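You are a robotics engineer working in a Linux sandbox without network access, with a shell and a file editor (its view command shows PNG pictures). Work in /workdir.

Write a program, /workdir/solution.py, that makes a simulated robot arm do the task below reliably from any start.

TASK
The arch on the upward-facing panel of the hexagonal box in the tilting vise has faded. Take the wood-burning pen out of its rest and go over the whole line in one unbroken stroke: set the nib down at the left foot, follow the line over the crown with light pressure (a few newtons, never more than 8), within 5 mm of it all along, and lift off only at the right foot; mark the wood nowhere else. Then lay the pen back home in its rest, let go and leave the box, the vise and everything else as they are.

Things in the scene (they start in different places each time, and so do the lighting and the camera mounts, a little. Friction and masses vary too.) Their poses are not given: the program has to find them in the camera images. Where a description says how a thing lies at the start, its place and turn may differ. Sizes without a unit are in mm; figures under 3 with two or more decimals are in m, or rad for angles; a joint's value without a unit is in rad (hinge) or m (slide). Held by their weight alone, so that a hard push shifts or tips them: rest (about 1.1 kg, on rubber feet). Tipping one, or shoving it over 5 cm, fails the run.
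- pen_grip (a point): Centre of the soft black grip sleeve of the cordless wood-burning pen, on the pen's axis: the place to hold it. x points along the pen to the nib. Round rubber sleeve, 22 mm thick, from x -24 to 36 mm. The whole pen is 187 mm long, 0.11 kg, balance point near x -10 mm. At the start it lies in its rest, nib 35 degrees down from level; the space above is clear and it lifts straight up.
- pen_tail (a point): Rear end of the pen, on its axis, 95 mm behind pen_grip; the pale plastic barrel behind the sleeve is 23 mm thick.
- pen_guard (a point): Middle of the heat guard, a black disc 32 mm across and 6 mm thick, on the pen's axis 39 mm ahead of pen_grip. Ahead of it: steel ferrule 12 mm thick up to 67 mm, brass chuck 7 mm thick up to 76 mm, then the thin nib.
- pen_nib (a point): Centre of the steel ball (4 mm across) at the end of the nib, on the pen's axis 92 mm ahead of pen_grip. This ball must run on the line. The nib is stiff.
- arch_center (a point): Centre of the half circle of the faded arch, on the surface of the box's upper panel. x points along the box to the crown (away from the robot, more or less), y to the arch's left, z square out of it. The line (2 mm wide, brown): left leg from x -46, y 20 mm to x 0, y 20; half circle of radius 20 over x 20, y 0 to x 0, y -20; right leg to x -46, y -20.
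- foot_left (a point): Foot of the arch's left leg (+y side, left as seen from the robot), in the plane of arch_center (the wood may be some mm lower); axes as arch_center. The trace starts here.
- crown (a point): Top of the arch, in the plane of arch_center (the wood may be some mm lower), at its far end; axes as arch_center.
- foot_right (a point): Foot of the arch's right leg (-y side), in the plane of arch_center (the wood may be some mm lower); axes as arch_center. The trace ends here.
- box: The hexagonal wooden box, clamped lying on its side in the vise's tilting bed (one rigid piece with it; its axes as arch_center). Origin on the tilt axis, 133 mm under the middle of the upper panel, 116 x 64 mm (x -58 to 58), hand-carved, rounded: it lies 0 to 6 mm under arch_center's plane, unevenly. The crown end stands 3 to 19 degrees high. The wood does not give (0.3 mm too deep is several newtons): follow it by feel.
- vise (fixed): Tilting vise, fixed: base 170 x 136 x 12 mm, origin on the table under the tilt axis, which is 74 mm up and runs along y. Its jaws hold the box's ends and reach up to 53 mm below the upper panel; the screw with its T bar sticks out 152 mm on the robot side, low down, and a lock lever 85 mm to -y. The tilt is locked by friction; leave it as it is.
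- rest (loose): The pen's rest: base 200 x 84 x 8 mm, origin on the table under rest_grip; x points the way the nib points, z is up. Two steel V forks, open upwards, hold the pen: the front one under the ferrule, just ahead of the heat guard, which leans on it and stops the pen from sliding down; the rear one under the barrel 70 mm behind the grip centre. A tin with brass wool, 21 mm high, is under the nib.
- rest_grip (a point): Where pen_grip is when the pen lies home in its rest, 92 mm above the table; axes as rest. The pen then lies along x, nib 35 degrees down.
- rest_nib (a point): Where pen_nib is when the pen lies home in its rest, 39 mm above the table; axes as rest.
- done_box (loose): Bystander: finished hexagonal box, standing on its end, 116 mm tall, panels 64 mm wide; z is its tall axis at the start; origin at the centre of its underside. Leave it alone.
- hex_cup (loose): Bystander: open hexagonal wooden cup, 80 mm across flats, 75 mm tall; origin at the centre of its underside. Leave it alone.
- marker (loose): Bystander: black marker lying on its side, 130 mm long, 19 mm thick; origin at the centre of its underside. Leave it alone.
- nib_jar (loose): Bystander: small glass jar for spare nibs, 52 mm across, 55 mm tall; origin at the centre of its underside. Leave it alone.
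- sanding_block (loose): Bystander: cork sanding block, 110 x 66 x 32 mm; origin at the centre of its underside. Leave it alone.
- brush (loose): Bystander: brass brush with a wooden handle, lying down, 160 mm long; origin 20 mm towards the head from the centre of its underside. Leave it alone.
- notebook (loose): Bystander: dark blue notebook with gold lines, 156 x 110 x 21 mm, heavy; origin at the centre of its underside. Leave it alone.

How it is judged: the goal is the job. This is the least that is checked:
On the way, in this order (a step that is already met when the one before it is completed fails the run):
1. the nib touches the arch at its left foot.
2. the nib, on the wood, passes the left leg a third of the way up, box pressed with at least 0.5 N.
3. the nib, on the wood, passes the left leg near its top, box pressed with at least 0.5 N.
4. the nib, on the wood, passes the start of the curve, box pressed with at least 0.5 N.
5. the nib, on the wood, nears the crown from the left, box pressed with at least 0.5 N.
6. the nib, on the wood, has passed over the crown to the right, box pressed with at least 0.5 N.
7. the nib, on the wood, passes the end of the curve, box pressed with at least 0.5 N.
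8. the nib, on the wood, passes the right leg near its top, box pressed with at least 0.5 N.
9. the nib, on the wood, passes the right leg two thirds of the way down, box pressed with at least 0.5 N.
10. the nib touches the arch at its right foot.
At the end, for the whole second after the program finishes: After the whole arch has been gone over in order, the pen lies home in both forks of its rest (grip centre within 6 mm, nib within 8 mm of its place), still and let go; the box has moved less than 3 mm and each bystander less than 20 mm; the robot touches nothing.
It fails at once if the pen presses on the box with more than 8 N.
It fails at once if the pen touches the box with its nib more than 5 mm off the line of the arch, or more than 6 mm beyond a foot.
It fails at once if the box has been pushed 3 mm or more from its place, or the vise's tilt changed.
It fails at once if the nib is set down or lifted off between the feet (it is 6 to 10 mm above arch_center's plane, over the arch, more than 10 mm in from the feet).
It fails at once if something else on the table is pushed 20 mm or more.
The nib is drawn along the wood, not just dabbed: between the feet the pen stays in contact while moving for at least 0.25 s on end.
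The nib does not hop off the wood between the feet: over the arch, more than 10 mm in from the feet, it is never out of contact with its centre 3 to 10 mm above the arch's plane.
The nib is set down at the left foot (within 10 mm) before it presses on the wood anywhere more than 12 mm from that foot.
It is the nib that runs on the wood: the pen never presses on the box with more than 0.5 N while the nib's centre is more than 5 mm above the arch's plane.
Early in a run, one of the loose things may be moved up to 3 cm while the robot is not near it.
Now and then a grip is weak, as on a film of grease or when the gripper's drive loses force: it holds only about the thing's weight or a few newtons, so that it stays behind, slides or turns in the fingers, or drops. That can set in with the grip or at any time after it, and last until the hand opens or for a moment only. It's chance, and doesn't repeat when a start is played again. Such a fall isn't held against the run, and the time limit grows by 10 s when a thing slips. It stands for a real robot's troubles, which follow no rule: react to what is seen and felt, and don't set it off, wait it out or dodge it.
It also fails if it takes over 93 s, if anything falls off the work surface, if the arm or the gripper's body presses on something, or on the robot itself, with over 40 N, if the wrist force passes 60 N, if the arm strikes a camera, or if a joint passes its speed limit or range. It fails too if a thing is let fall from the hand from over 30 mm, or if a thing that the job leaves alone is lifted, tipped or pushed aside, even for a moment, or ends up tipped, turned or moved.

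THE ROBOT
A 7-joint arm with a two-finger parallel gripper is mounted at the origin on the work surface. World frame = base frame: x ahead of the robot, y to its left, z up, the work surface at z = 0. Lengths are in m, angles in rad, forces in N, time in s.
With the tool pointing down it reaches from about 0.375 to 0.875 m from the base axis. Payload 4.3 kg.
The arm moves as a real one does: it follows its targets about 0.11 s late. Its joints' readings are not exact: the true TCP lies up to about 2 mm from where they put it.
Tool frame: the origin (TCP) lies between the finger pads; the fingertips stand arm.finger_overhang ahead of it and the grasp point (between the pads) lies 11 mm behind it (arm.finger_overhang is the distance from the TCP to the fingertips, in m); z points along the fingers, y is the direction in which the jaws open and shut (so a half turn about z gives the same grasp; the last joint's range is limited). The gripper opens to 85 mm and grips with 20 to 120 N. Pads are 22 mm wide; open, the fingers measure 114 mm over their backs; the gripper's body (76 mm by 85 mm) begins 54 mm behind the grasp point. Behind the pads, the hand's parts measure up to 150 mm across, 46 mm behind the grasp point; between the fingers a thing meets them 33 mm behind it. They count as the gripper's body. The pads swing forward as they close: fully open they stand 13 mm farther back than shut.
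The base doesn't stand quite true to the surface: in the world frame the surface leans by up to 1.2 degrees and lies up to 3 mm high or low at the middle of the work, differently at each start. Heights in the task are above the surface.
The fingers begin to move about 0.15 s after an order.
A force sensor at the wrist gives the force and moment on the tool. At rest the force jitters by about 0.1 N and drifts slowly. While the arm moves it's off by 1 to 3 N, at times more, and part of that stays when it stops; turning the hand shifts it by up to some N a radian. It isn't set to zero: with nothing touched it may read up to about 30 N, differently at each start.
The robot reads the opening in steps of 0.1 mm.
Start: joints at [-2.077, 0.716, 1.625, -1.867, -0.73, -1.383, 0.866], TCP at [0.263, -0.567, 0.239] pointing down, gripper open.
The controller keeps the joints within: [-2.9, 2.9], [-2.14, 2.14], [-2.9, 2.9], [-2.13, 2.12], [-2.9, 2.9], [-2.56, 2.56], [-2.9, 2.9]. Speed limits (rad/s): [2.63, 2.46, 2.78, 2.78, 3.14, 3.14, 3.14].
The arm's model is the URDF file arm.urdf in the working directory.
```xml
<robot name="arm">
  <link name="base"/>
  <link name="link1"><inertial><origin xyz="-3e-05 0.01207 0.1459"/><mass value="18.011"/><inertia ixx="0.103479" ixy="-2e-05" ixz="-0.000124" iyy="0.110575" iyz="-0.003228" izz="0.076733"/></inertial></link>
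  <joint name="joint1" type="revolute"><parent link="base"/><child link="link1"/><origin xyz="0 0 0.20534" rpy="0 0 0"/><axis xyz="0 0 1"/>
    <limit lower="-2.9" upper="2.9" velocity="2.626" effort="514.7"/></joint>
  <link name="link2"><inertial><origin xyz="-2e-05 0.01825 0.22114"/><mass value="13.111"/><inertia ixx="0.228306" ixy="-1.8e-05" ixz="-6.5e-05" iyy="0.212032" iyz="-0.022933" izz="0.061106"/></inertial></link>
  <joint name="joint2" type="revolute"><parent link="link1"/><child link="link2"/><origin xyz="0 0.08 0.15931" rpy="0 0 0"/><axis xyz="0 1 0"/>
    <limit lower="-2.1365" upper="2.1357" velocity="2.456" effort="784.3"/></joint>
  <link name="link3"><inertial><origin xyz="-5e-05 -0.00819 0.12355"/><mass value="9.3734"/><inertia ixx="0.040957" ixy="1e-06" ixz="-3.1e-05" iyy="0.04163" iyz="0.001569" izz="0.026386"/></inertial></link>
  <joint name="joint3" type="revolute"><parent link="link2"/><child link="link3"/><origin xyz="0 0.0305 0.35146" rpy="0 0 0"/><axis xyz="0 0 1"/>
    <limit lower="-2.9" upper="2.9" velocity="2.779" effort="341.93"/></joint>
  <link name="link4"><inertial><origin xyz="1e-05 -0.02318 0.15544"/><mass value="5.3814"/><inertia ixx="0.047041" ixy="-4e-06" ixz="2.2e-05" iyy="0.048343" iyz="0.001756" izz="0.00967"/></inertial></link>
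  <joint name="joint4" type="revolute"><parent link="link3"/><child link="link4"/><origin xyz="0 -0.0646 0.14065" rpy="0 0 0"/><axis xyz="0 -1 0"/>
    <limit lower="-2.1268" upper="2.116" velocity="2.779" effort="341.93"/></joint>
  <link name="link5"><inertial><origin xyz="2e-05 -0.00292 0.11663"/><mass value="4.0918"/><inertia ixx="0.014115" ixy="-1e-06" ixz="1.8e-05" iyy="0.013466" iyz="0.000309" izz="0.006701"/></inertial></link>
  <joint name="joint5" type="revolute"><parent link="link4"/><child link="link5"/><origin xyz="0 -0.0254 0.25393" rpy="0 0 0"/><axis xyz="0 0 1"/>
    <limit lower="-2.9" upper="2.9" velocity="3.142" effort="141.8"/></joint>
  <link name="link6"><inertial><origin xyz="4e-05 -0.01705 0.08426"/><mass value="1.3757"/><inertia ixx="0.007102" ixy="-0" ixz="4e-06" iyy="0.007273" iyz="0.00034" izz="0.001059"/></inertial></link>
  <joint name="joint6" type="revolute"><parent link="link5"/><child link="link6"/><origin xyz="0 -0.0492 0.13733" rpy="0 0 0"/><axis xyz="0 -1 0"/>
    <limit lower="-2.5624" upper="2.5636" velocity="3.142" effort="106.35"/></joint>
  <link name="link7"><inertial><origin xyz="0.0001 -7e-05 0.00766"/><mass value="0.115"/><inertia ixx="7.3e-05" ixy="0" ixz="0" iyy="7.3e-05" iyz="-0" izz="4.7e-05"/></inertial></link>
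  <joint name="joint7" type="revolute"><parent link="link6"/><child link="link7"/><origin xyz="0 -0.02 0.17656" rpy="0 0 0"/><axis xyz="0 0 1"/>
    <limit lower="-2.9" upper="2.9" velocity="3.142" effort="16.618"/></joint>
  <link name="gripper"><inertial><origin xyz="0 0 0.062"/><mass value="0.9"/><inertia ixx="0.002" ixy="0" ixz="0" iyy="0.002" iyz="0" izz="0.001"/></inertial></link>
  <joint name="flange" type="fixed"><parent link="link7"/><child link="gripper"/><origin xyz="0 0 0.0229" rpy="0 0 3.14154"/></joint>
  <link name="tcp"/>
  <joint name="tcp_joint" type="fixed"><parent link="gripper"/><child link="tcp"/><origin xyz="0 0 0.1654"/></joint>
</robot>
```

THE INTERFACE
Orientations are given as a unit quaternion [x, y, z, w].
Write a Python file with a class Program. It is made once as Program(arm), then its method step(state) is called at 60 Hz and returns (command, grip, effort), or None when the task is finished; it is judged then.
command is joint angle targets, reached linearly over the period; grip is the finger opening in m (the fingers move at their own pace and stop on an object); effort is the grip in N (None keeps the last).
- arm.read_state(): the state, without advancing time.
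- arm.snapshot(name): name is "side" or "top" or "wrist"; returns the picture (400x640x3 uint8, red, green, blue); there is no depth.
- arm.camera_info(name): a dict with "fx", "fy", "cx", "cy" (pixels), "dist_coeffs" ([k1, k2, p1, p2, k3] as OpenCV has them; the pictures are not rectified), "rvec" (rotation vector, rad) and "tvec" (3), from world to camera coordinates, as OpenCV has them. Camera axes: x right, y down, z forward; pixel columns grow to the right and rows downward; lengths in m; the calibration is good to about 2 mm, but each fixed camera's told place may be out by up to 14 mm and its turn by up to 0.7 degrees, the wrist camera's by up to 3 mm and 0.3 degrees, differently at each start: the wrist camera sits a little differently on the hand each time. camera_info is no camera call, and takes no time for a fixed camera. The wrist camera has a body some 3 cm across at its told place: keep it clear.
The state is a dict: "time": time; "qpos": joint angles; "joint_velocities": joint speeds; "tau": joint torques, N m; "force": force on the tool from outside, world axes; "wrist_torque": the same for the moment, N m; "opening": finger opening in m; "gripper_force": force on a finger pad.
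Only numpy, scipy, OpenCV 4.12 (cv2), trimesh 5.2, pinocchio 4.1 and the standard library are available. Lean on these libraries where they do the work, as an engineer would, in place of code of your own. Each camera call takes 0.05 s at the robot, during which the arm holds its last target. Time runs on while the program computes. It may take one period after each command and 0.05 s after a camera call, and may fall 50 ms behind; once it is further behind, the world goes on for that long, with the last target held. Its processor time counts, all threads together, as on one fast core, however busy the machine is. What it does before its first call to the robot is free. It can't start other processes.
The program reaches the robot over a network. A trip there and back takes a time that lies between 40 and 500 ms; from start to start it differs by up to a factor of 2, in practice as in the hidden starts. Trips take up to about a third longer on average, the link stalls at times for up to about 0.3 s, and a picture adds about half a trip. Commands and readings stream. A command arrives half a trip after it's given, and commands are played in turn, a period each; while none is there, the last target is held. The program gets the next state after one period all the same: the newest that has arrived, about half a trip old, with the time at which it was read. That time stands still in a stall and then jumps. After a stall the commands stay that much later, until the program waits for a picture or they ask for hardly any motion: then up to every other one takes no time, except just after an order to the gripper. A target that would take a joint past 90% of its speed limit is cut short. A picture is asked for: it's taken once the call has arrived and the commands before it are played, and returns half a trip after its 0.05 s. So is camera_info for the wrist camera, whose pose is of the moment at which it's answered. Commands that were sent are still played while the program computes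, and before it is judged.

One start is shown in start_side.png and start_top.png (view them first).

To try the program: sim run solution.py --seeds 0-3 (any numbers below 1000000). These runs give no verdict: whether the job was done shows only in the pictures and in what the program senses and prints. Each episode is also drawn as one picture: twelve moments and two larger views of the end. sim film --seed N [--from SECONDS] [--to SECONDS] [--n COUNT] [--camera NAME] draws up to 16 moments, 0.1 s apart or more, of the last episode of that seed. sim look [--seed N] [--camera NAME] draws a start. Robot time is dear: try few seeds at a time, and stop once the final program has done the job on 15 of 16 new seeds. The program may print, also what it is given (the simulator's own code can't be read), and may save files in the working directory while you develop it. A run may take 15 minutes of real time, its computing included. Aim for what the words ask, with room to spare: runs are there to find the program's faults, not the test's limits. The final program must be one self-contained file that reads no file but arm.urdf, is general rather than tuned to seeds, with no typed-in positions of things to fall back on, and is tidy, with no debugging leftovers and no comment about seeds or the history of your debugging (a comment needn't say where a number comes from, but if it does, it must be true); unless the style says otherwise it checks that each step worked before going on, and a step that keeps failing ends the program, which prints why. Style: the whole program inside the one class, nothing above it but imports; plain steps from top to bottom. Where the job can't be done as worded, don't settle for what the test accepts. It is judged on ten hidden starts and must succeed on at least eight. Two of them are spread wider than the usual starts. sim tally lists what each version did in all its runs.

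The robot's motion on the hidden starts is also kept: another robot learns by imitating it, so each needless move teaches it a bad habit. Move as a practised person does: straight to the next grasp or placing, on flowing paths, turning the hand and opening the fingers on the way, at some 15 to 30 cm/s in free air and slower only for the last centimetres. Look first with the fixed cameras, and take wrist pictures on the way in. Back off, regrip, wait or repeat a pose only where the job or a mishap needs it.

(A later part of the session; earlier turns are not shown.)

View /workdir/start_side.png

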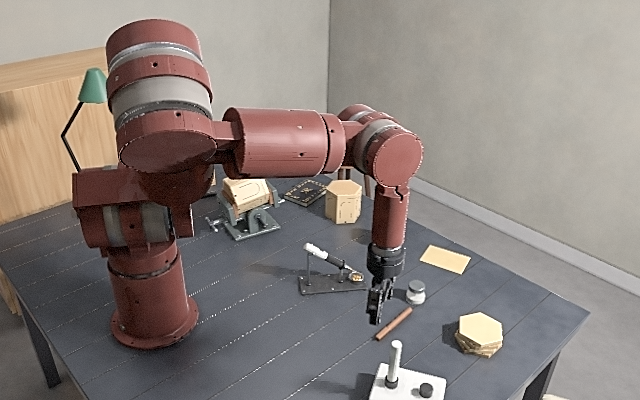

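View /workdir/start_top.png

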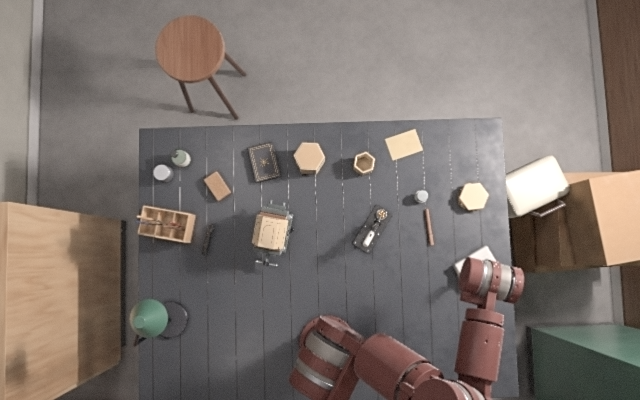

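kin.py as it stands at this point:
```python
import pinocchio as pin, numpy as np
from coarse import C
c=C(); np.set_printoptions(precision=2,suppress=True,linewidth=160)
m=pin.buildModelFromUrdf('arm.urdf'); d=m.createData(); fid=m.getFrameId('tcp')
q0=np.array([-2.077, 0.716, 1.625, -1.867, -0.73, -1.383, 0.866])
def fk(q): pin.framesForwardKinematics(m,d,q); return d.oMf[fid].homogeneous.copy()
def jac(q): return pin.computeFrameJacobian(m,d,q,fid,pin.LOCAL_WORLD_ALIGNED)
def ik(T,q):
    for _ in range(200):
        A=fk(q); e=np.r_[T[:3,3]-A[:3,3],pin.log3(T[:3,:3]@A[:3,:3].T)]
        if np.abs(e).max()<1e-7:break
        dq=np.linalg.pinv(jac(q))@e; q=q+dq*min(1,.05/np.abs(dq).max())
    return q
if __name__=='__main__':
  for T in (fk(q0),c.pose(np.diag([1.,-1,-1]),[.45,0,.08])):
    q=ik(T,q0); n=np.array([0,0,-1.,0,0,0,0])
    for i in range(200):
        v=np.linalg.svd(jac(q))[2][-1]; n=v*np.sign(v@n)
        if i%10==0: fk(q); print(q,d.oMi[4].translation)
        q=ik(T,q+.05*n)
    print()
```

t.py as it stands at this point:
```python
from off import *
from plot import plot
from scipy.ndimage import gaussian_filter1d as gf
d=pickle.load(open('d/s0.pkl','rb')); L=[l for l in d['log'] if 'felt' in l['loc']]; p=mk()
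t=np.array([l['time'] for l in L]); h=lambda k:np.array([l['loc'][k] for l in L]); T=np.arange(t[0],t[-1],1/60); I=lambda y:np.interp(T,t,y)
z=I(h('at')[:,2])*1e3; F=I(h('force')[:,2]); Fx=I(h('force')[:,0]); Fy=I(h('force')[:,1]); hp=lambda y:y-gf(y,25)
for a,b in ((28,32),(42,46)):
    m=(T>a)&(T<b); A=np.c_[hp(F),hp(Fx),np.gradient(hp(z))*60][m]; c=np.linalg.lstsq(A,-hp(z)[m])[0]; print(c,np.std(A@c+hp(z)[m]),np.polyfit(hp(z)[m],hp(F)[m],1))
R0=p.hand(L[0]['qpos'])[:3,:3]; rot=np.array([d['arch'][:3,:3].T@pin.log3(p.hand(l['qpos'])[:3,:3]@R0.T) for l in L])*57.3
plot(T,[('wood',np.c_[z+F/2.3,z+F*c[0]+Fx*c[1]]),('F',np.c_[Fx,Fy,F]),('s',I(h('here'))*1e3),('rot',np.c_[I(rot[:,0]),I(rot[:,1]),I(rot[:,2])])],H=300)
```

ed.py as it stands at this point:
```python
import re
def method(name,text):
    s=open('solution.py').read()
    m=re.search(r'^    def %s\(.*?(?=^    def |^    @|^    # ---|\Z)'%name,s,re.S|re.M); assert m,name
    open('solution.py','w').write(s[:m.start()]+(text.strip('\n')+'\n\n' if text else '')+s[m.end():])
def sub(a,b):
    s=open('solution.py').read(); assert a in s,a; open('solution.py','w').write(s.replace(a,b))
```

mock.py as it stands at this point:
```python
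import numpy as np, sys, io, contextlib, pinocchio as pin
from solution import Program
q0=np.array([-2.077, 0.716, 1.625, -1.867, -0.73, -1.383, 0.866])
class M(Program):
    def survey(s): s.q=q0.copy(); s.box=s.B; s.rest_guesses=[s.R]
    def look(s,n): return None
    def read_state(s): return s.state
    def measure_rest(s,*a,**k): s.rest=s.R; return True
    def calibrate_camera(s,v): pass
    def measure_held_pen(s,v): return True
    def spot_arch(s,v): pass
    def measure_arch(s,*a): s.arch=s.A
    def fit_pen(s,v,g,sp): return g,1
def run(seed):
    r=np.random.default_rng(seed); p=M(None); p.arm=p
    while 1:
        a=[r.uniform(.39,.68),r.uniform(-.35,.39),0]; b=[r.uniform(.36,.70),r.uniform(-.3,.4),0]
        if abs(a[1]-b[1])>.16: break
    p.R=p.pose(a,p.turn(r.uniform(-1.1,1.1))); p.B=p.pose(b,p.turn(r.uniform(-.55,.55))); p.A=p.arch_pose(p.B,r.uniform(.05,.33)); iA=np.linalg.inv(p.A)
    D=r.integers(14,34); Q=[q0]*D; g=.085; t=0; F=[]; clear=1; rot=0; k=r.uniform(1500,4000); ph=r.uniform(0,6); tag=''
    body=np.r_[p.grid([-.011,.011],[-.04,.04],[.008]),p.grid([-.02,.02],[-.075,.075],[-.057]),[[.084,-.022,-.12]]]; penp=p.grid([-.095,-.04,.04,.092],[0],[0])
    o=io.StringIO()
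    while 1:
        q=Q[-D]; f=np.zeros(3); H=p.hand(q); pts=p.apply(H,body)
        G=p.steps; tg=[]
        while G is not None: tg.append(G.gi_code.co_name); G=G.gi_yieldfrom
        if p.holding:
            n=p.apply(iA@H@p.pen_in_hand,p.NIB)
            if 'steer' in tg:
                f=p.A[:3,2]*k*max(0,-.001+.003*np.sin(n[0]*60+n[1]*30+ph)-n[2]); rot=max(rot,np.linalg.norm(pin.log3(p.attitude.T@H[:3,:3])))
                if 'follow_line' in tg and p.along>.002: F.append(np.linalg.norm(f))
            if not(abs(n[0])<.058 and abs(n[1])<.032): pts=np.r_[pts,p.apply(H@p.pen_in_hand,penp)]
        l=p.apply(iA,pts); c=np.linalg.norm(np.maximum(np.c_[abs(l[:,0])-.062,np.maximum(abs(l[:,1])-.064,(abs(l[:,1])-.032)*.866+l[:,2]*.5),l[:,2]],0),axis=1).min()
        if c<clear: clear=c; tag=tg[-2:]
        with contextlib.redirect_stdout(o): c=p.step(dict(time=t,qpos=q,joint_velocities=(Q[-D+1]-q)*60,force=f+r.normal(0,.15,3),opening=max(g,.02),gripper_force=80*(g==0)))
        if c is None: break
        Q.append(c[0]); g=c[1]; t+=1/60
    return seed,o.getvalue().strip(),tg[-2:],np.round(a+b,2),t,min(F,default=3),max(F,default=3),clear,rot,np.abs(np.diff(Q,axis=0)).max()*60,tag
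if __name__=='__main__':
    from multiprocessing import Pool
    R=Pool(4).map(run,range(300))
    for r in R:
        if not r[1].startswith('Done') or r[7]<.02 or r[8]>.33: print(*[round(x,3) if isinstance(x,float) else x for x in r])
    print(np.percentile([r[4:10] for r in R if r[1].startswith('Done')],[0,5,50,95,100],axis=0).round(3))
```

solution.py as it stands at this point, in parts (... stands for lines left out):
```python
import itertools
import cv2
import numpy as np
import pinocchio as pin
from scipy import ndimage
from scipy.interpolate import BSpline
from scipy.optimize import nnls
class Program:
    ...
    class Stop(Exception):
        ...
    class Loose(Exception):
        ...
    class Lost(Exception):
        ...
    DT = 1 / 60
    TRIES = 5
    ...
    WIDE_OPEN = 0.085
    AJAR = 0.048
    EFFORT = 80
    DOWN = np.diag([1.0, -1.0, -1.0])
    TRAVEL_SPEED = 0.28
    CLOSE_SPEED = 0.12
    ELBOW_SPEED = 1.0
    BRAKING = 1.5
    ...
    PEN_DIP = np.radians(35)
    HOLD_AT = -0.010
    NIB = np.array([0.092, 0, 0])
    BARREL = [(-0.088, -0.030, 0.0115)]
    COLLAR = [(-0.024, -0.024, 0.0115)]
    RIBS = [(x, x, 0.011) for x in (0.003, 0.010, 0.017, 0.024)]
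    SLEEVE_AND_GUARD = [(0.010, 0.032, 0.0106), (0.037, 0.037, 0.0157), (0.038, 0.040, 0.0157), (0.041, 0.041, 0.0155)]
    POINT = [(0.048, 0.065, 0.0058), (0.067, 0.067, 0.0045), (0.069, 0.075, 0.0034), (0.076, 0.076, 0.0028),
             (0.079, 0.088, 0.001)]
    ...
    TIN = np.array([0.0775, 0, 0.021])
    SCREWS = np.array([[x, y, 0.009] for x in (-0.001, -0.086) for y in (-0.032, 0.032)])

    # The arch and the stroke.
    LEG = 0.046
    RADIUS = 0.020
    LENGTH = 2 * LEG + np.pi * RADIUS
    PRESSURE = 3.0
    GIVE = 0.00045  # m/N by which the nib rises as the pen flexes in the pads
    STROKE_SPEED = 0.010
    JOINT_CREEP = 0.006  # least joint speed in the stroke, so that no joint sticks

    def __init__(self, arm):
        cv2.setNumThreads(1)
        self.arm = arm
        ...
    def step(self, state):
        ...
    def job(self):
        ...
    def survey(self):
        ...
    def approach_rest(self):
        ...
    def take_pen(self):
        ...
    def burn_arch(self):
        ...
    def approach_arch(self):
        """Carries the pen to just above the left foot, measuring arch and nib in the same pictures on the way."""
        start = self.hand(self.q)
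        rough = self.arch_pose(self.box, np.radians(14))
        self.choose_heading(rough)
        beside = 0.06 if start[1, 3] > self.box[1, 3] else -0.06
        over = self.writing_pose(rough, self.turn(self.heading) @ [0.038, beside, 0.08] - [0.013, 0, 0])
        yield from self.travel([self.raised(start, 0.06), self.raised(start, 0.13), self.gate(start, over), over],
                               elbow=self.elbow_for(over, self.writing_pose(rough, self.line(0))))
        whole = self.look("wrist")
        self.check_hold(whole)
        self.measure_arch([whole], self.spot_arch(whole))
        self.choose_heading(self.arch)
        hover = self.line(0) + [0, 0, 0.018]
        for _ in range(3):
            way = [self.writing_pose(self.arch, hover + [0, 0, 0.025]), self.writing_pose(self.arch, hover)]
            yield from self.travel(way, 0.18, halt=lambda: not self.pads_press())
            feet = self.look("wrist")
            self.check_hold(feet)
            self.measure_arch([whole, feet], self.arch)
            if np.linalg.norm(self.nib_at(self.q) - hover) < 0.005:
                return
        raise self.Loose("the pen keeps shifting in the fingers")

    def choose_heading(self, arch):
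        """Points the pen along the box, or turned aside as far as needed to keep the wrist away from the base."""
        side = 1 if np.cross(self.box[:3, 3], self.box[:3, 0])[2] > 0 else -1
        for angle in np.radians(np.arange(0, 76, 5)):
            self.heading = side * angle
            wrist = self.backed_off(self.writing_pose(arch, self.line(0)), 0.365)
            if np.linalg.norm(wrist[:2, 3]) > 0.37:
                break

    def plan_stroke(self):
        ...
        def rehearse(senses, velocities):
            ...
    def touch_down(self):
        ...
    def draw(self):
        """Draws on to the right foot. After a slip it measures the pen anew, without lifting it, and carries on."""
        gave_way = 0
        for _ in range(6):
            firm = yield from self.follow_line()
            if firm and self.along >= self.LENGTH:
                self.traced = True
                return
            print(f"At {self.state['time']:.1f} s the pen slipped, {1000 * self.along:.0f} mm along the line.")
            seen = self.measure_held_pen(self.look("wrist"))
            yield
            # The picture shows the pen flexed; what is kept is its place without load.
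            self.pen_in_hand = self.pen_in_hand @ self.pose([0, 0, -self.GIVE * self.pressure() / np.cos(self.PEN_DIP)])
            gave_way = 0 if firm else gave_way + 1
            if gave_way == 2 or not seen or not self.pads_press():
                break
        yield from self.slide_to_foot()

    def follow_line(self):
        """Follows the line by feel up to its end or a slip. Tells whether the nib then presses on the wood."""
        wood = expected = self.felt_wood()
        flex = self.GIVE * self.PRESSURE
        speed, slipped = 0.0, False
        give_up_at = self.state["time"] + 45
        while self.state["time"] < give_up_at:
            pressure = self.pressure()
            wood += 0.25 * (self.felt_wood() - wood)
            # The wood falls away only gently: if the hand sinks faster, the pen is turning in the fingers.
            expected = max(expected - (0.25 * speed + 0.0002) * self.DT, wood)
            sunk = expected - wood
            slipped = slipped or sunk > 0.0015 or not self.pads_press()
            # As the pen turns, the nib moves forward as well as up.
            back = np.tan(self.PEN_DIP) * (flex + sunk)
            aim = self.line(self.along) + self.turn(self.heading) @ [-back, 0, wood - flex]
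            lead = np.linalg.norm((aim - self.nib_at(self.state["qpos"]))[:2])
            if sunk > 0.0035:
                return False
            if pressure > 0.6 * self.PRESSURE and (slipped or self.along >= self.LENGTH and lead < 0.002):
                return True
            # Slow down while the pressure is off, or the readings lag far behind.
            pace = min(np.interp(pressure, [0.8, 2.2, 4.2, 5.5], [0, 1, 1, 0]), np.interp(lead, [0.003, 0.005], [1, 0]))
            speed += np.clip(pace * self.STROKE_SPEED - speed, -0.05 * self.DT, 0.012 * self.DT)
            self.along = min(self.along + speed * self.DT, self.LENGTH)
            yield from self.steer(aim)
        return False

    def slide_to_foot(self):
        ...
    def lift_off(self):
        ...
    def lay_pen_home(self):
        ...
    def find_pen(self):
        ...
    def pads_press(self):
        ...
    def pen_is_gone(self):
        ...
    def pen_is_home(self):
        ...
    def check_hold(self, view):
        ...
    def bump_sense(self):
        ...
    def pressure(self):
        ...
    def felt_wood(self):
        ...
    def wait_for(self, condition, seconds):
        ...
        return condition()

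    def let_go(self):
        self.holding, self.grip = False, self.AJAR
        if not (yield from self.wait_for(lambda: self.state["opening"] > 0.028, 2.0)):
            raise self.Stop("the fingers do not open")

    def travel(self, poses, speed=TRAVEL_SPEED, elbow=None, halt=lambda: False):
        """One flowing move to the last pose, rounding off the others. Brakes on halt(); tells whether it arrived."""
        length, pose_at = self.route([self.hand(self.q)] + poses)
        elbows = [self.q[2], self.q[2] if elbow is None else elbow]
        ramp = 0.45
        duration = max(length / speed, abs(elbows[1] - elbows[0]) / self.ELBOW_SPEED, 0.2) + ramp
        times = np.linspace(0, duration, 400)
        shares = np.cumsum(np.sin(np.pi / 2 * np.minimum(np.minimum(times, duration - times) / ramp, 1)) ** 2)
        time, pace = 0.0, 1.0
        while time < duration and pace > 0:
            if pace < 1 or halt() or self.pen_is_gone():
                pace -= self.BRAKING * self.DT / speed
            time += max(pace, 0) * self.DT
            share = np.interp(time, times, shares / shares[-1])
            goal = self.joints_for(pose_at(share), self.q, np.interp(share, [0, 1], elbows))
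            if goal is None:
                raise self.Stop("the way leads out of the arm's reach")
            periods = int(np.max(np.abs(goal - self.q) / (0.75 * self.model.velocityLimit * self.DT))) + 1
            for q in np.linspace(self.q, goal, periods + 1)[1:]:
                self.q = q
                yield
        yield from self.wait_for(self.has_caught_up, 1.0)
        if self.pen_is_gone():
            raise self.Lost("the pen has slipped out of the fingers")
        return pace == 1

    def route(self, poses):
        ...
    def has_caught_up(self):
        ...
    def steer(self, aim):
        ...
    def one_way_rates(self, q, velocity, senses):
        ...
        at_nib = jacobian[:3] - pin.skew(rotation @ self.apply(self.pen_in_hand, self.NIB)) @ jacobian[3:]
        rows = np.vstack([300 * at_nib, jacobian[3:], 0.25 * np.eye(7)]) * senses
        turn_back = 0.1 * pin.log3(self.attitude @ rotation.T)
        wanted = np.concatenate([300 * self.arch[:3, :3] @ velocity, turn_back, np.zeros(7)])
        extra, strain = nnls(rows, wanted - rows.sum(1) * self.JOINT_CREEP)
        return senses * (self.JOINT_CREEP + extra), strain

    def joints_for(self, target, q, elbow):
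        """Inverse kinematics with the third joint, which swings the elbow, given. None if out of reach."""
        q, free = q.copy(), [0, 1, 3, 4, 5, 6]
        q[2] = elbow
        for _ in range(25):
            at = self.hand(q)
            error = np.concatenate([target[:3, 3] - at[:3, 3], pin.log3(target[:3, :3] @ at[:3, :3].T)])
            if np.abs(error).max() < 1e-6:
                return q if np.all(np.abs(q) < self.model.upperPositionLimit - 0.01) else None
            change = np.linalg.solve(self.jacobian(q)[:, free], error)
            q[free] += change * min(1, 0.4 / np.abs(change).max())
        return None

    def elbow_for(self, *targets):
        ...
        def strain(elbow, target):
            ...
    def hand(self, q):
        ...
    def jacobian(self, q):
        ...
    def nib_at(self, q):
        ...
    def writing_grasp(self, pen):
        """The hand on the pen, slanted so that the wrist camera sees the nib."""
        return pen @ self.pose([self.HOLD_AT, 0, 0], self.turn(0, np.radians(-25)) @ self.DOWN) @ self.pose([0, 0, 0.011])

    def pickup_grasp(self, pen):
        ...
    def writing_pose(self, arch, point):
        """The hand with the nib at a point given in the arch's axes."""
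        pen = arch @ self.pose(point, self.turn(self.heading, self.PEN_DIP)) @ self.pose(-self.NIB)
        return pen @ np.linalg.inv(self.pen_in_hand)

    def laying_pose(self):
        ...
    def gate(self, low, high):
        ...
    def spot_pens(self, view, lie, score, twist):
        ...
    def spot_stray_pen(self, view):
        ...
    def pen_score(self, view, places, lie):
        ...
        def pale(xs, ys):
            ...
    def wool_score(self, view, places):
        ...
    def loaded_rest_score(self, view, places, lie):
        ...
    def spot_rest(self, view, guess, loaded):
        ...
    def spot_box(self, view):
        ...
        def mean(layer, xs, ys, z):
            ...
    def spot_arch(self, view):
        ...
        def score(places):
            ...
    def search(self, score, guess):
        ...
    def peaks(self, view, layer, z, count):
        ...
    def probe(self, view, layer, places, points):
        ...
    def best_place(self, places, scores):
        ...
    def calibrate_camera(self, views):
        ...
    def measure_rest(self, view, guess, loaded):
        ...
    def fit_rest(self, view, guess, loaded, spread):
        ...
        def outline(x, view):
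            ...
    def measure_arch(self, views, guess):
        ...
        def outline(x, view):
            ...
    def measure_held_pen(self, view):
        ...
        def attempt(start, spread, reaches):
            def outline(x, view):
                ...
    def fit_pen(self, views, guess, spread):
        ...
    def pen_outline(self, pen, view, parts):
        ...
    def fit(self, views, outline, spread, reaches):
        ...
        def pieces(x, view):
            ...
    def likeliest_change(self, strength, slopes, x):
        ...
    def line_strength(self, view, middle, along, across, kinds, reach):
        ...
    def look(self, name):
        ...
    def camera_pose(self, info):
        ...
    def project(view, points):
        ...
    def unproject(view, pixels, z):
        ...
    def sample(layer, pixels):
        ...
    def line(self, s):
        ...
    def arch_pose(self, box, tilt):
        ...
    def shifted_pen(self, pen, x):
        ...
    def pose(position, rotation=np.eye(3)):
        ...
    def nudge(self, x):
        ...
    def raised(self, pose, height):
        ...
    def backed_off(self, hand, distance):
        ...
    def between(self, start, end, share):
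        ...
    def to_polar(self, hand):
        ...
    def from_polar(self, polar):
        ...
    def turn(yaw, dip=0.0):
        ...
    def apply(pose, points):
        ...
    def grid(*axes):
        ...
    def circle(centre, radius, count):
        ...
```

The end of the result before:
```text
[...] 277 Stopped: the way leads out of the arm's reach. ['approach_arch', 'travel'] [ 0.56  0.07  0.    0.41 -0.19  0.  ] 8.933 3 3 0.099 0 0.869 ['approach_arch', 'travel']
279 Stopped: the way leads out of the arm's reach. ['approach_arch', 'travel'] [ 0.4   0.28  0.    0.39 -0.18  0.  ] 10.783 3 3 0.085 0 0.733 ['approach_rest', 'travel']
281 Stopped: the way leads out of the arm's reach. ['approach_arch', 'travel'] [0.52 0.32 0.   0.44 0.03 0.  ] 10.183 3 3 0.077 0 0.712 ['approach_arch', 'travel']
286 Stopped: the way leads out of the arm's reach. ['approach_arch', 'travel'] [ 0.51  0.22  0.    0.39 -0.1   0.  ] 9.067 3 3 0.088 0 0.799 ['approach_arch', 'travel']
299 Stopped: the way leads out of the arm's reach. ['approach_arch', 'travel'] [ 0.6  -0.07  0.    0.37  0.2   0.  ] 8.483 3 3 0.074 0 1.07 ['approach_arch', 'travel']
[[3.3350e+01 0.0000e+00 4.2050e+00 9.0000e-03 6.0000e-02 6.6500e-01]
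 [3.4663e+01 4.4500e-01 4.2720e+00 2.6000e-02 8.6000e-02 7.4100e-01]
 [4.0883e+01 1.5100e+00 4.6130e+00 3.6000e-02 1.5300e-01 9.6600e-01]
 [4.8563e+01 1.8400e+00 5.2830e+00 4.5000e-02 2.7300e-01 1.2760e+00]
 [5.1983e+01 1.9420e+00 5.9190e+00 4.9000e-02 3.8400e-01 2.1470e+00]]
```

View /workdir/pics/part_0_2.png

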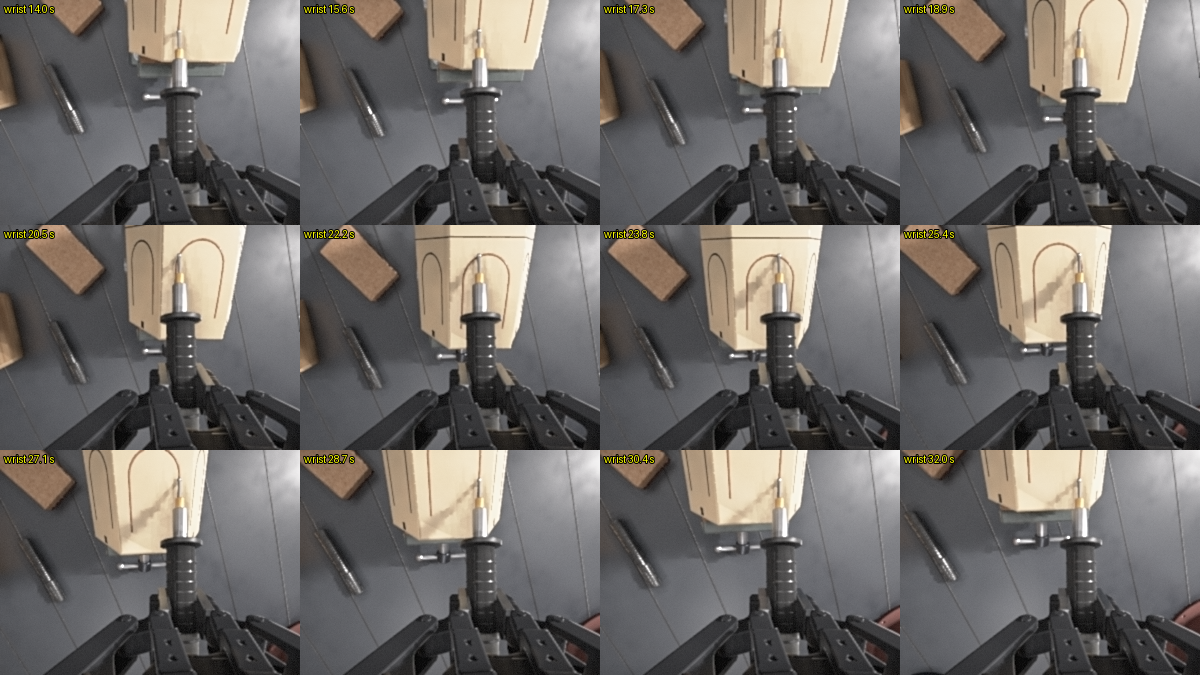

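```bash
cd /workdir; cat > t.py <<'E'
from kin import *
D=np.diag([1.,-1,-1])
for r,z,p in ((.33,.24,-.1),(.28,.24,0),(.36,.24,0)):
    T=c.pose(c.turn(0,p)@D,[r,0,z]); q=ik(T,np.array([0,.3,.2,-2,0,-1,0.])); n=np.array([0,0,-1.,0,0,0,0])
    for i in range(90):
        v=np.linalg.svd(jac(q))[2][-1]; n=v*np.sign(v@n)
        if i%8==0: fk(q); print(q,d.oMi[4].translation)
        q=ik(T,q+.05*n)
    print()
import mock
o=mock.M.joints_for; e=mock.M.elbow_for
def j(s,T,q,el):
    r=o(s,T,q,el)
    if r is None and q is s.q: print('fail',q,np.round(s.heading,2),s.el)
    return r
def ef(s,*a): s.el=e(s,*a); return s.el
mock.M.joints_for=j; mock.M.elbow_for=ef
for k in (12,22,25,26,39,66,95,145,186,194,211,277): mock.run(k)
E
python t.py
```

```text
[ 0.08 -0.04  0.08 -2.32 -0.02 -0.76  0.18] [-0.02  0.04  0.86]
[ 0.36  0.03 -0.19 -2.26 -0.02 -0.76  0.18] [-0.02  0.04  0.86]
[ 0.63  0.1  -0.46 -2.19  0.04 -0.76  0.14] [-0.01  0.06  0.86]
[ 0.85  0.2  -0.72 -2.14  0.17 -0.76  0.04] [-0.01  0.08  0.86]
[ 0.99  0.34 -0.93 -2.08  0.37 -0.78 -0.15] [0.   0.13 0.85]
[ 1.03  0.49 -1.09 -2.04  0.59 -0.84 -0.38] [0.02 0.2  0.83]
[ 1.02  0.65 -1.24 -2.    0.8  -0.95 -0.61] [0.05 0.26 0.79]
[ 0.97  0.83 -1.39 -1.98  0.99 -1.1  -0.83] [0.1  0.32 0.74]
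[ 0.9   1.01 -1.53 -1.97  1.15 -1.28 -1.02] [0.15 0.37 0.68]
[ 0.79  1.2  -1.69 -1.97  1.28 -1.49 -1.2 ] [0.22 0.39 0.6 ]
[ 0.66  1.38 -1.84 -1.98  1.38 -1.72 -1.36] [0.29 0.39 0.52]
[ 0.51  1.53 -2.01 -2.    1.45 -1.95 -1.51] [0.36 0.36 0.44]

[ 0.08 -0.07  0.09 -2.34  0.01 -0.87  0.17] [-0.03  0.04  0.86]
[ 0.37 -0.01 -0.18 -2.28 -0.   -0.87  0.18] [-0.03  0.04  0.86]
[ 0.64  0.06 -0.45 -2.22  0.03 -0.87  0.17] [-0.03  0.04  0.86]
[ 0.89  0.16 -0.72 -2.17  0.13 -0.86  0.1 ] [-0.03  0.07  0.86]
[ 1.05  0.29 -0.94 -2.12  0.31 -0.87 -0.08] [-0.02  0.12  0.85]
[ 1.09  0.46 -1.11 -2.08  0.52 -0.92 -0.31] [0.   0.18 0.83]
[ 1.07  0.63 -1.25 -2.04  0.72 -1.01 -0.55] [0.04 0.25 0.8 ]
[ 1.01  0.81 -1.39 -2.02  0.9  -1.14 -0.79] [0.08 0.32 0.75]
[ 0.92  1.   -1.53 -2.01  1.06 -1.31 -1.  ] [0.14 0.37 0.69]
[ 0.81  1.18 -1.68 -2.01  1.18 -1.5  -1.2 ] [0.21 0.39 0.61]
[ 0.68  1.36 -1.83 -2.02  1.27 -1.71 -1.39] [0.29 0.39 0.53]
[ 0.51  1.52 -1.99 -2.04  1.32 -1.92 -1.58] [0.36 0.36 0.45]

[ 0.04  0.09  0.1  -2.17 -0.01 -0.88  0.15] [0.05 0.05 0.85]
[ 0.3   0.16 -0.18 -2.1   0.04 -0.88  0.1 ] [0.05 0.06 0.85]
[ 0.53  0.25 -0.45 -2.03  0.14 -0.89  0.01] [0.05 0.09 0.85]
[ 0.72  0.36 -0.7  -1.97  0.29 -0.91 -0.14] [0.06 0.14 0.84]
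[ 0.83  0.51 -0.92 -1.92  0.49 -0.96 -0.32] [0.08 0.19 0.82]
[ 0.87  0.67 -1.11 -1.88  0.7  -1.05 -0.53] [0.11 0.25 0.79]
[ 0.87  0.85 -1.28 -1.85  0.89 -1.18 -0.73] [0.14 0.31 0.74]
[ 0.82  1.03 -1.46 -1.83  1.07 -1.34 -0.92] [0.19 0.36 0.67]
[ 0.75  1.22 -1.63 -1.83  1.22 -1.54 -1.08] [0.25 0.38 0.59]
[ 0.64  1.4  -1.81 -1.83  1.34 -1.75 -1.24] [0.31 0.38 0.51]
[ 0.5   1.56 -2.   -1.85  1.44 -1.98 -1.38] [0.36 0.36 0.43]
[ 0.34  1.7  -2.19 -1.88  1.5  -2.2  -1.53] [0.42 0.3  0.35]
```

```bash
cd /workdir; python - <<'E'
from ed import *
import re
s=open('solution.py').read()
s=re.sub(r',\s*elbow=self\.elbow_for\(.*\)\)\n',')\n',s)
open('solution.py','w').write(s)
sub("speed=TRAVEL_SPEED, elbow=None, halt","speed=TRAVEL_SPEED, halt")
sub("        elbows = [self.q[2], self.q[2] if elbow is None else elbow]\n","        swing = self.q[2] - self.elbow_for(pose_at(0))\n")
sub("abs(elbows[1] - elbows[0])","abs(self.q[2] - self.elbow_for(poses[-1]))")
sub("            goal = self.joints_for(pose_at(share), self.q, np.interp(share, [0, 1], elbows))","            target = pose_at(share)\n            goal = self.joints_for(target, self.elbow_for(target) + (1 - share) * swing)")
sub("def joints_for(self, target, q, elbow)","def joints_for(self, target, elbow)"); sub("q, free = q.copy()","q, free = self.q.copy()")
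method('elbow_for','''
    def elbow_for(self, hand):
        """The third joint's angle: elbow upright, or swung aside where the arm would fold up or stretch out."""
        return np.interp(self.wrist_radius(hand), [0.28, 0.36, 0.45, 0.53, 0.72, 0.85], [-1.25, -0.75, -0.35, 0, 0, 1])

    def wrist_radius(self, hand):
        return np.linalg.norm(self.backed_off(hand, 0.365)[:2, 3])
''')
sub('''            wrist = self.backed_off(self.writing_pose(arch, self.line(0)), 0.365)
            if np.linalg.norm(wrist[:2, 3]) > 0.37:''','''            if self.wrist_radius(self.writing_pose(arch, self.line(0))) > 0.33:''')
E
export OMP_NUM_THREADS=1 OPENBLAS_NUM_THREADS=1; sed -i 's/tg\[-2:\],np.round(a+b,2)/tg[-2:],np.round(a[:2]+b[:2]+[p.A[2,0],getattr(p,"heading",0),p.wrist_radius(H),H[2,3],*p.q[2:4]],2)/' mock.py; python mock.py
```

```text
22 Stopped: the way leads out of the arm's reach. ['approach_arch', 'travel'] [ 0.5  -0.2   0.39  0.16  0.28  1.31  0.3   0.31 -1.25 -2.1 ] 8.667 3 3 0.077 0 2.045 ['approach_arch', 'travel']
25 Stopped: the way leads out of the arm's reach. ['approach_arch', 'travel'] [ 0.44 -0.35  0.43 -0.04  0.32 -1.31  0.31  0.31 -1.25 -2.04] 7.817 3 3 0.095 0 2.348 ['approach_arch', 'travel']
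26 Stopped: the way leads out of the arm's reach. ['approach_arch', 'travel'] [ 0.53 -0.18  0.38  0.2   0.23 -1.31  0.29  0.31 -1.25 -2.06] 10.067 3 3 0.084 0 2.316 ['approach_arch', 'travel']
27 Stopped: the way leads out of the arm's reach. ['approach_arch', 'travel'] [ 0.66  0.23  0.36 -0.16  0.16  1.31  0.31  0.31 -1.2  -1.94] 11.983 3 3 0.048 0 1.366 ['approach_arch', 'travel']
39 Done: the arch is traced and the pen is home. ['travel', 'wait_for'] [ 0.56  0.24  0.41 -0.14  0.26  1.31  0.66  0.17  0.   -1.41] 42.95 1.69 4.535 0.049 0.362 2.065 ['follow_line', 'steer']
46 Done: the arch is traced and the pen is home. ['travel', 'wait_for'] [ 0.65 -0.29  0.45  0.14  0.22 -0.    0.73  0.17  0.09 -1.2 ] 46.7 1.186 4.723 0.017 0.283 1.031 ['follow_line', 'steer']
66 Stopped: the way leads out of the arm's reach. ['approach_arch', 'travel'] [ 0.53  0.28  0.39  0.01  0.27  1.31  0.3   0.31 -1.25 -2.09] 10.383 3 3 0.053 0 2.137 ['approach_arch', 'travel']
74 Stopped: the way leads out of the arm's reach. ['approach_arch', 'travel'] [ 0.55  0.04  0.36  0.22  0.19 -1.31  0.3   0.31 -1.25 -2.04] 10.45 3 3 0.071 0 2.178 ['approach_arch', 'travel']
80 Stopped: the way leads out of the arm's reach. ['approach_arch', 'travel'] [ 0.6  -0.34  0.37  0.12  0.23 -1.31  0.3   0.31 -1.25 -2.07] 9.933 3 3 0.054 0 2.11 ['approach_arch', 'travel']
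88 Stopped: the way leads out of the arm's reach. ['approach_arch', 'travel'] [ 0.58 -0.26  0.42 -0.08  0.15 -1.31  0.3   0.31 -1.25 -2.03] 7.683 3 3 0.057 0 2.281 ['approach_arch', 'travel']
90 Done: the arch is traced and the pen is home. ['travel', 'wait_for'] [ 0.5   0.15  0.54 -0.01  0.24 -0.    0.59  0.17  0.   -1.64] 44.0 1.072 4.714 0.009 0.266 1.018 ['approach_arch', 'travel']
95 Stopped: the way leads out of the arm's reach. ['approach_arch', 'travel'] [ 0.55  0.33  0.44 -0.03  0.1   1.31  0.34  0.31 -1.25 -2.1 ] 10.933 3 3 0.091 0 2.355 ['approach_arch', 'travel']
98 Stopped: the way leads out of the arm's reach. ['approach_arch', 'travel'] [ 0.66  0.28  0.38 -0.1   0.13  1.31  0.33  0.31 -1.25 -2.09] 11.35 3 3 0.079 0 2.15 ['approach_arch', 'travel']
106 Stopped: the way leads out of the arm's reach. ['approach_arch', 'travel'] [ 0.67 -0.32  0.4   0.02  0.14 -1.31  0.28  0.31 -1.25 -2.05] 10.333 3 3 0.05 0 2.334 ['approach_arch', 'travel']
136 Stopped: the way leads out of the arm's reach. ['approach_arch', 'travel'] [ 0.43 -0.3   0.4  -0.04  0.31  1.31  0.32  0.33 -1.25 -2.1 ] 8.3 3 3 0.075 0 1.96 ['travel', 'wait_for']
141 Stopped: the way leads out of the arm's reach. ['approach_arch', 'travel'] [ 0.6   0.39  0.36 -0.17  0.16  1.31  0.29  0.31 -1.25 -2.07] 11.517 3 3 0.07 0 2.085 ['approach_arch', 'travel']
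147 Done: the arch is traced and the pen is home. ['travel', 'wait_for'] [ 0.61 -0.14  0.39  0.19  0.21 -0.    0.7   0.17  0.   -1.27] 41.7 1.651 4.559 0.019 0.258 1.466 ['follow_line', 'steer']
152 Stopped: the way leads out of the arm's reach. ['approach_arch', 'travel'] [ 0.45 -0.16  0.38  0.08  0.3   1.31  0.3   0.33 -1.25 -2.09] 8.25 3 3 0.075 0 2.287 ['approach_arch', 'travel']
178 Stopped: the way leads out of the arm's reach. ['approach_arch', 'travel'] [ 0.61 -0.32  0.36  0.23  0.27 -1.31  0.28  0.31 -1.25 -2.06] 9.05 3 3 0.088 0 2.274 ['approach_arch', 'travel']
182 Stopped: the way leads out of the arm's reach. ['approach_arch', 'travel'] [ 0.58  0.37  0.39 -0.12  0.32  1.31  0.31  0.31 -1.25 -2.06] 11.767 3 3 0.057 0 2.221 ['approach_arch', 'travel']
186 Stopped: the way leads out of the arm's reach. ['approach_arch', 'travel'] [ 0.57  0.36  0.45  0.06  0.29  1.31  0.29  0.31 -1.25 -2.1 ] 11.133 3 3 0.061 0 1.983 ['approach_arch', 'travel']
191 Stopped: the way leads out of the arm's reach. ['approach_arch', 'travel'] [ 0.67  0.24  0.39 -0.02  0.13  1.31  0.34  0.31 -1.25 -2.08] 10.133 3 3 0.061 0 2.349 ['approach_arch', 'travel']
200 Stopped: the way leads out of the arm's reach. ['approach_arch', 'travel'] [ 0.58  0.14  0.37 -0.18  0.2   1.31  0.3   0.31 -1.25 -2.09] 9.85 3 3 0.074 0 2.14 ['approach_arch', 'travel']
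229 Stopped: the way leads out of the arm's reach. ['approach_arch', 'travel'] [ 0.65  0.33  0.36 -0.09  0.24  1.31  0.36  0.31 -1.25 -2.09] 11.0 3 3 0.087 0 2.316 ['approach_arch', 'travel']
233 Stopped: the way leads out of the arm's reach. ['approach_arch', 'travel'] [ 0.43  0.19  0.36 -0.04  0.29  1.31  0.31  0.31 -1.25 -2.09] 9.867 3 3 0.073 0 1.98 ['approach_arch', 'travel']
245 Done: the arch is traced and the pen is home. ['travel', 'wait_for'] [ 0.51 -0.    0.4  -0.22  0.28  1.31  0.58  0.17  0.   -1.67] 45.717 1.602 4.638 0.048 0.381 1.61 ['follow_line', 'steer']
262 Done: the arch is traced and the pen is home. ['travel', 'wait_for'] [ 0.63  0.09  0.66  0.26  0.14 -0.    0.69  0.17  0.   -1.31] 38.217 1.84 4.3 0.017 0.09 1.004 ['approach_arch', 'travel']
263 Stopped: the way leads out of the arm's reach. ['approach_arch', 'travel'] [ 0.49 -0.26  0.39  0.11  0.16 -1.31  0.27  0.31 -1.25 -2.07] 8.483 3 3 0.073 0 2.283 ['approach_arch', 'travel']
277 Stopped: the way leads out of the arm's reach. ['approach_arch', 'travel'] [ 0.56  0.07  0.41 -0.19  0.21  1.31  0.32  0.31 -1.25 -2.09] 9.617 3 3 0.092 0 2.079 ['approach_arch', 'travel']
279 Stopped: the way leads out of the arm's reach. ['approach_arch', 'travel'] [ 0.4   0.28  0.39 -0.18  0.17  1.31  0.32  0.31 -1.25 -2.09] 11.583 3 3 0.085 0 2.069 ['approach_rest', 'travel']
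281 Stopped: the way leads out of the arm's reach. ['approach_arch', 'travel'] [ 0.52  0.32  0.44  0.03  0.28  1.31  0.32  0.31 -1.25 -2.1 ] 10.767 3 3 0.076 0 2.154 ['approach_arch', 'travel']
286 Stopped: the way leads out of the arm's reach. ['approach_arch', 'travel'] [ 0.51  0.22  0.39 -0.1   0.16  1.31  0.28  0.31 -1.25 -2.08] 9.9 3 3 0.066 0 1.814 ['approach_arch', 'travel']
299 Stopped: the way leads out of the arm's reach. ['approach_arch', 'travel'] [ 0.6  -0.07  0.37  0.2   0.07 -1.31  0.27  0.31 -1.25 -2.07] 9.183 3 3 0.074 0 2.018 ['approach_arch', 'travel']
[[3.3350e+01 0.0000e+00 4.2050e+00 9.0000e-03 6.0000e-02 6.6500e-01]
 [3.4643e+01 4.7000e-01 4.2710e+00 2.8000e-02 8.6000e-02 7.7300e-01]
 [4.0900e+01 1.5030e+00 4.6060e+00 3.6000e-02 1.5500e-01 1.0710e+00]
 [4.8153e+01 1.8390e+00 5.2940e+00 4.3000e-02 2.5400e-01 1.7570e+00]
 [5.1567e+01 1.9400e+00 5.8750e+00 4.9000e-02 3.8100e-01 2.2280e+00]]
```

```bash
cd /workdir; python - <<'E'
from ed import *
method('choose_heading','''
    def choose_slant(self, arch):
        """Holds the pen low, where it gives most, or as much steeper as keeps the wrist away from the base."""
        for slant in np.radians(np.arange(35, 48)):
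            self.slant = slant
            if self.wrist_radius(self.writing_pose(arch, self.line(0))) > 0.34:
                break
        self.give = self.GIVE * np.cos(self.slant) ** 2
''')
sub("choose_heading","choose_slant")
sub("self.turn(self.heading) @ [0.038, beside, 0.08] - [0.013, 0, 0]","[0.032, beside, 0.08]")
sub("0.06 if start[1, 3] > self.box[1, 3] else -0.06","0.055 if start[1, 3] > self.box[1, 3] else -0.055")
sub("self.turn(self.heading, self.PEN_DIP)","self.turn(0, self.slant)")
sub('''            back = np.tan(self.PEN_DIP) * (flex + sunk)
            aim = self.line(self.along) + self.turn(self.heading) @ [-back, 0, wood - flex]
''','''            aim = self.line(self.along) + [-np.tan(self.slant) * (flex + sunk), 0, wood - flex]
''')
sub("self.GIVE * self.","self.give * self."); sub("/ np.cos(self.PEN_DIP)","/ np.cos(self.slant)")
sub("GIVE = 0.00045  # m/N by which the nib rises as the pen flexes in the pads","GIVE = 0.00065  # m/N by which the nib yields, square to the pen, as the pen flexes in the pads")
sub("np.radians(-25)","np.radians(-22)")
sub('''        self.choose_slant(rough)
        beside = 0.055 if start[1, 3] > self.box[1, 3] else -0.055
        over = self.writing_pose(rough, [0.032, beside, 0.08])
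''','''        self.choose_slant(rough)
        beside = 0.055 if start[1, 3] > self.box[1, 3] else -0.055
        ahead = 0.036 + 0.08 * np.tan(self.slant - self.PEN_DIP)
        over = self.writing_pose(rough, [ahead, beside, 0.08])
''')
E
export OMP_NUM_THREADS=1 OPENBLAS_NUM_THREADS=1; sed -i 's/"heading"/"slant"/' mock.py; python mock.py
```

```text
90 Done: the arch is traced and the pen is home. ['travel', 'wait_for'] [ 0.5   0.15  0.54 -0.01  0.24  0.61  0.61  0.16  0.   -1.57] 44.383 1.099 4.733 0.01 0.248 1.27 ['approach_arch', 'travel']
179 Stopped: the way leads out of the arm's reach. ['approach_rest', 'travel'] [ 0.66  0.35  0.69 -0.21  0.14  0.    0.84  0.29  1.01 -0.36] 4.317 3 3 0.073 0 2.079 ['approach_rest', 'travel']
249 Stopped: the way leads out of the arm's reach. ['approach_rest', 'travel'] [ 0.67  0.38  0.68 -0.27  0.05  0.    0.84  0.29  1.13 -0.4 ] 4.167 3 3 0.07 0 1.684 ['approach_rest', 'travel']
262 Done: the arch is traced and the pen is home. ['travel', 'wait_for'] [ 0.63  0.09  0.66  0.26  0.14  0.61  0.71  0.16  0.   -1.24] 38.333 1.823 4.342 0.01 0.092 0.958 ['approach_arch', 'travel']
[[3.3450e+01 0.0000e+00 4.2090e+00 1.0000e-02 6.3000e-02 6.5700e-01]
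 [3.4804e+01 5.2500e-01 4.3090e+00 2.8000e-02 9.0000e-02 7.5400e-01]
 [4.1200e+01 1.4770e+00 4.6530e+00 3.7000e-02 1.5700e-01 1.0600e+00]
 [4.8343e+01 1.8120e+00 5.3230e+00 4.6000e-02 2.6100e-01 1.6420e+00]
 [5.1583e+01 1.9530e+00 5.8870e+00 5.6000e-02 2.9700e-01 2.0780e+00]]
```

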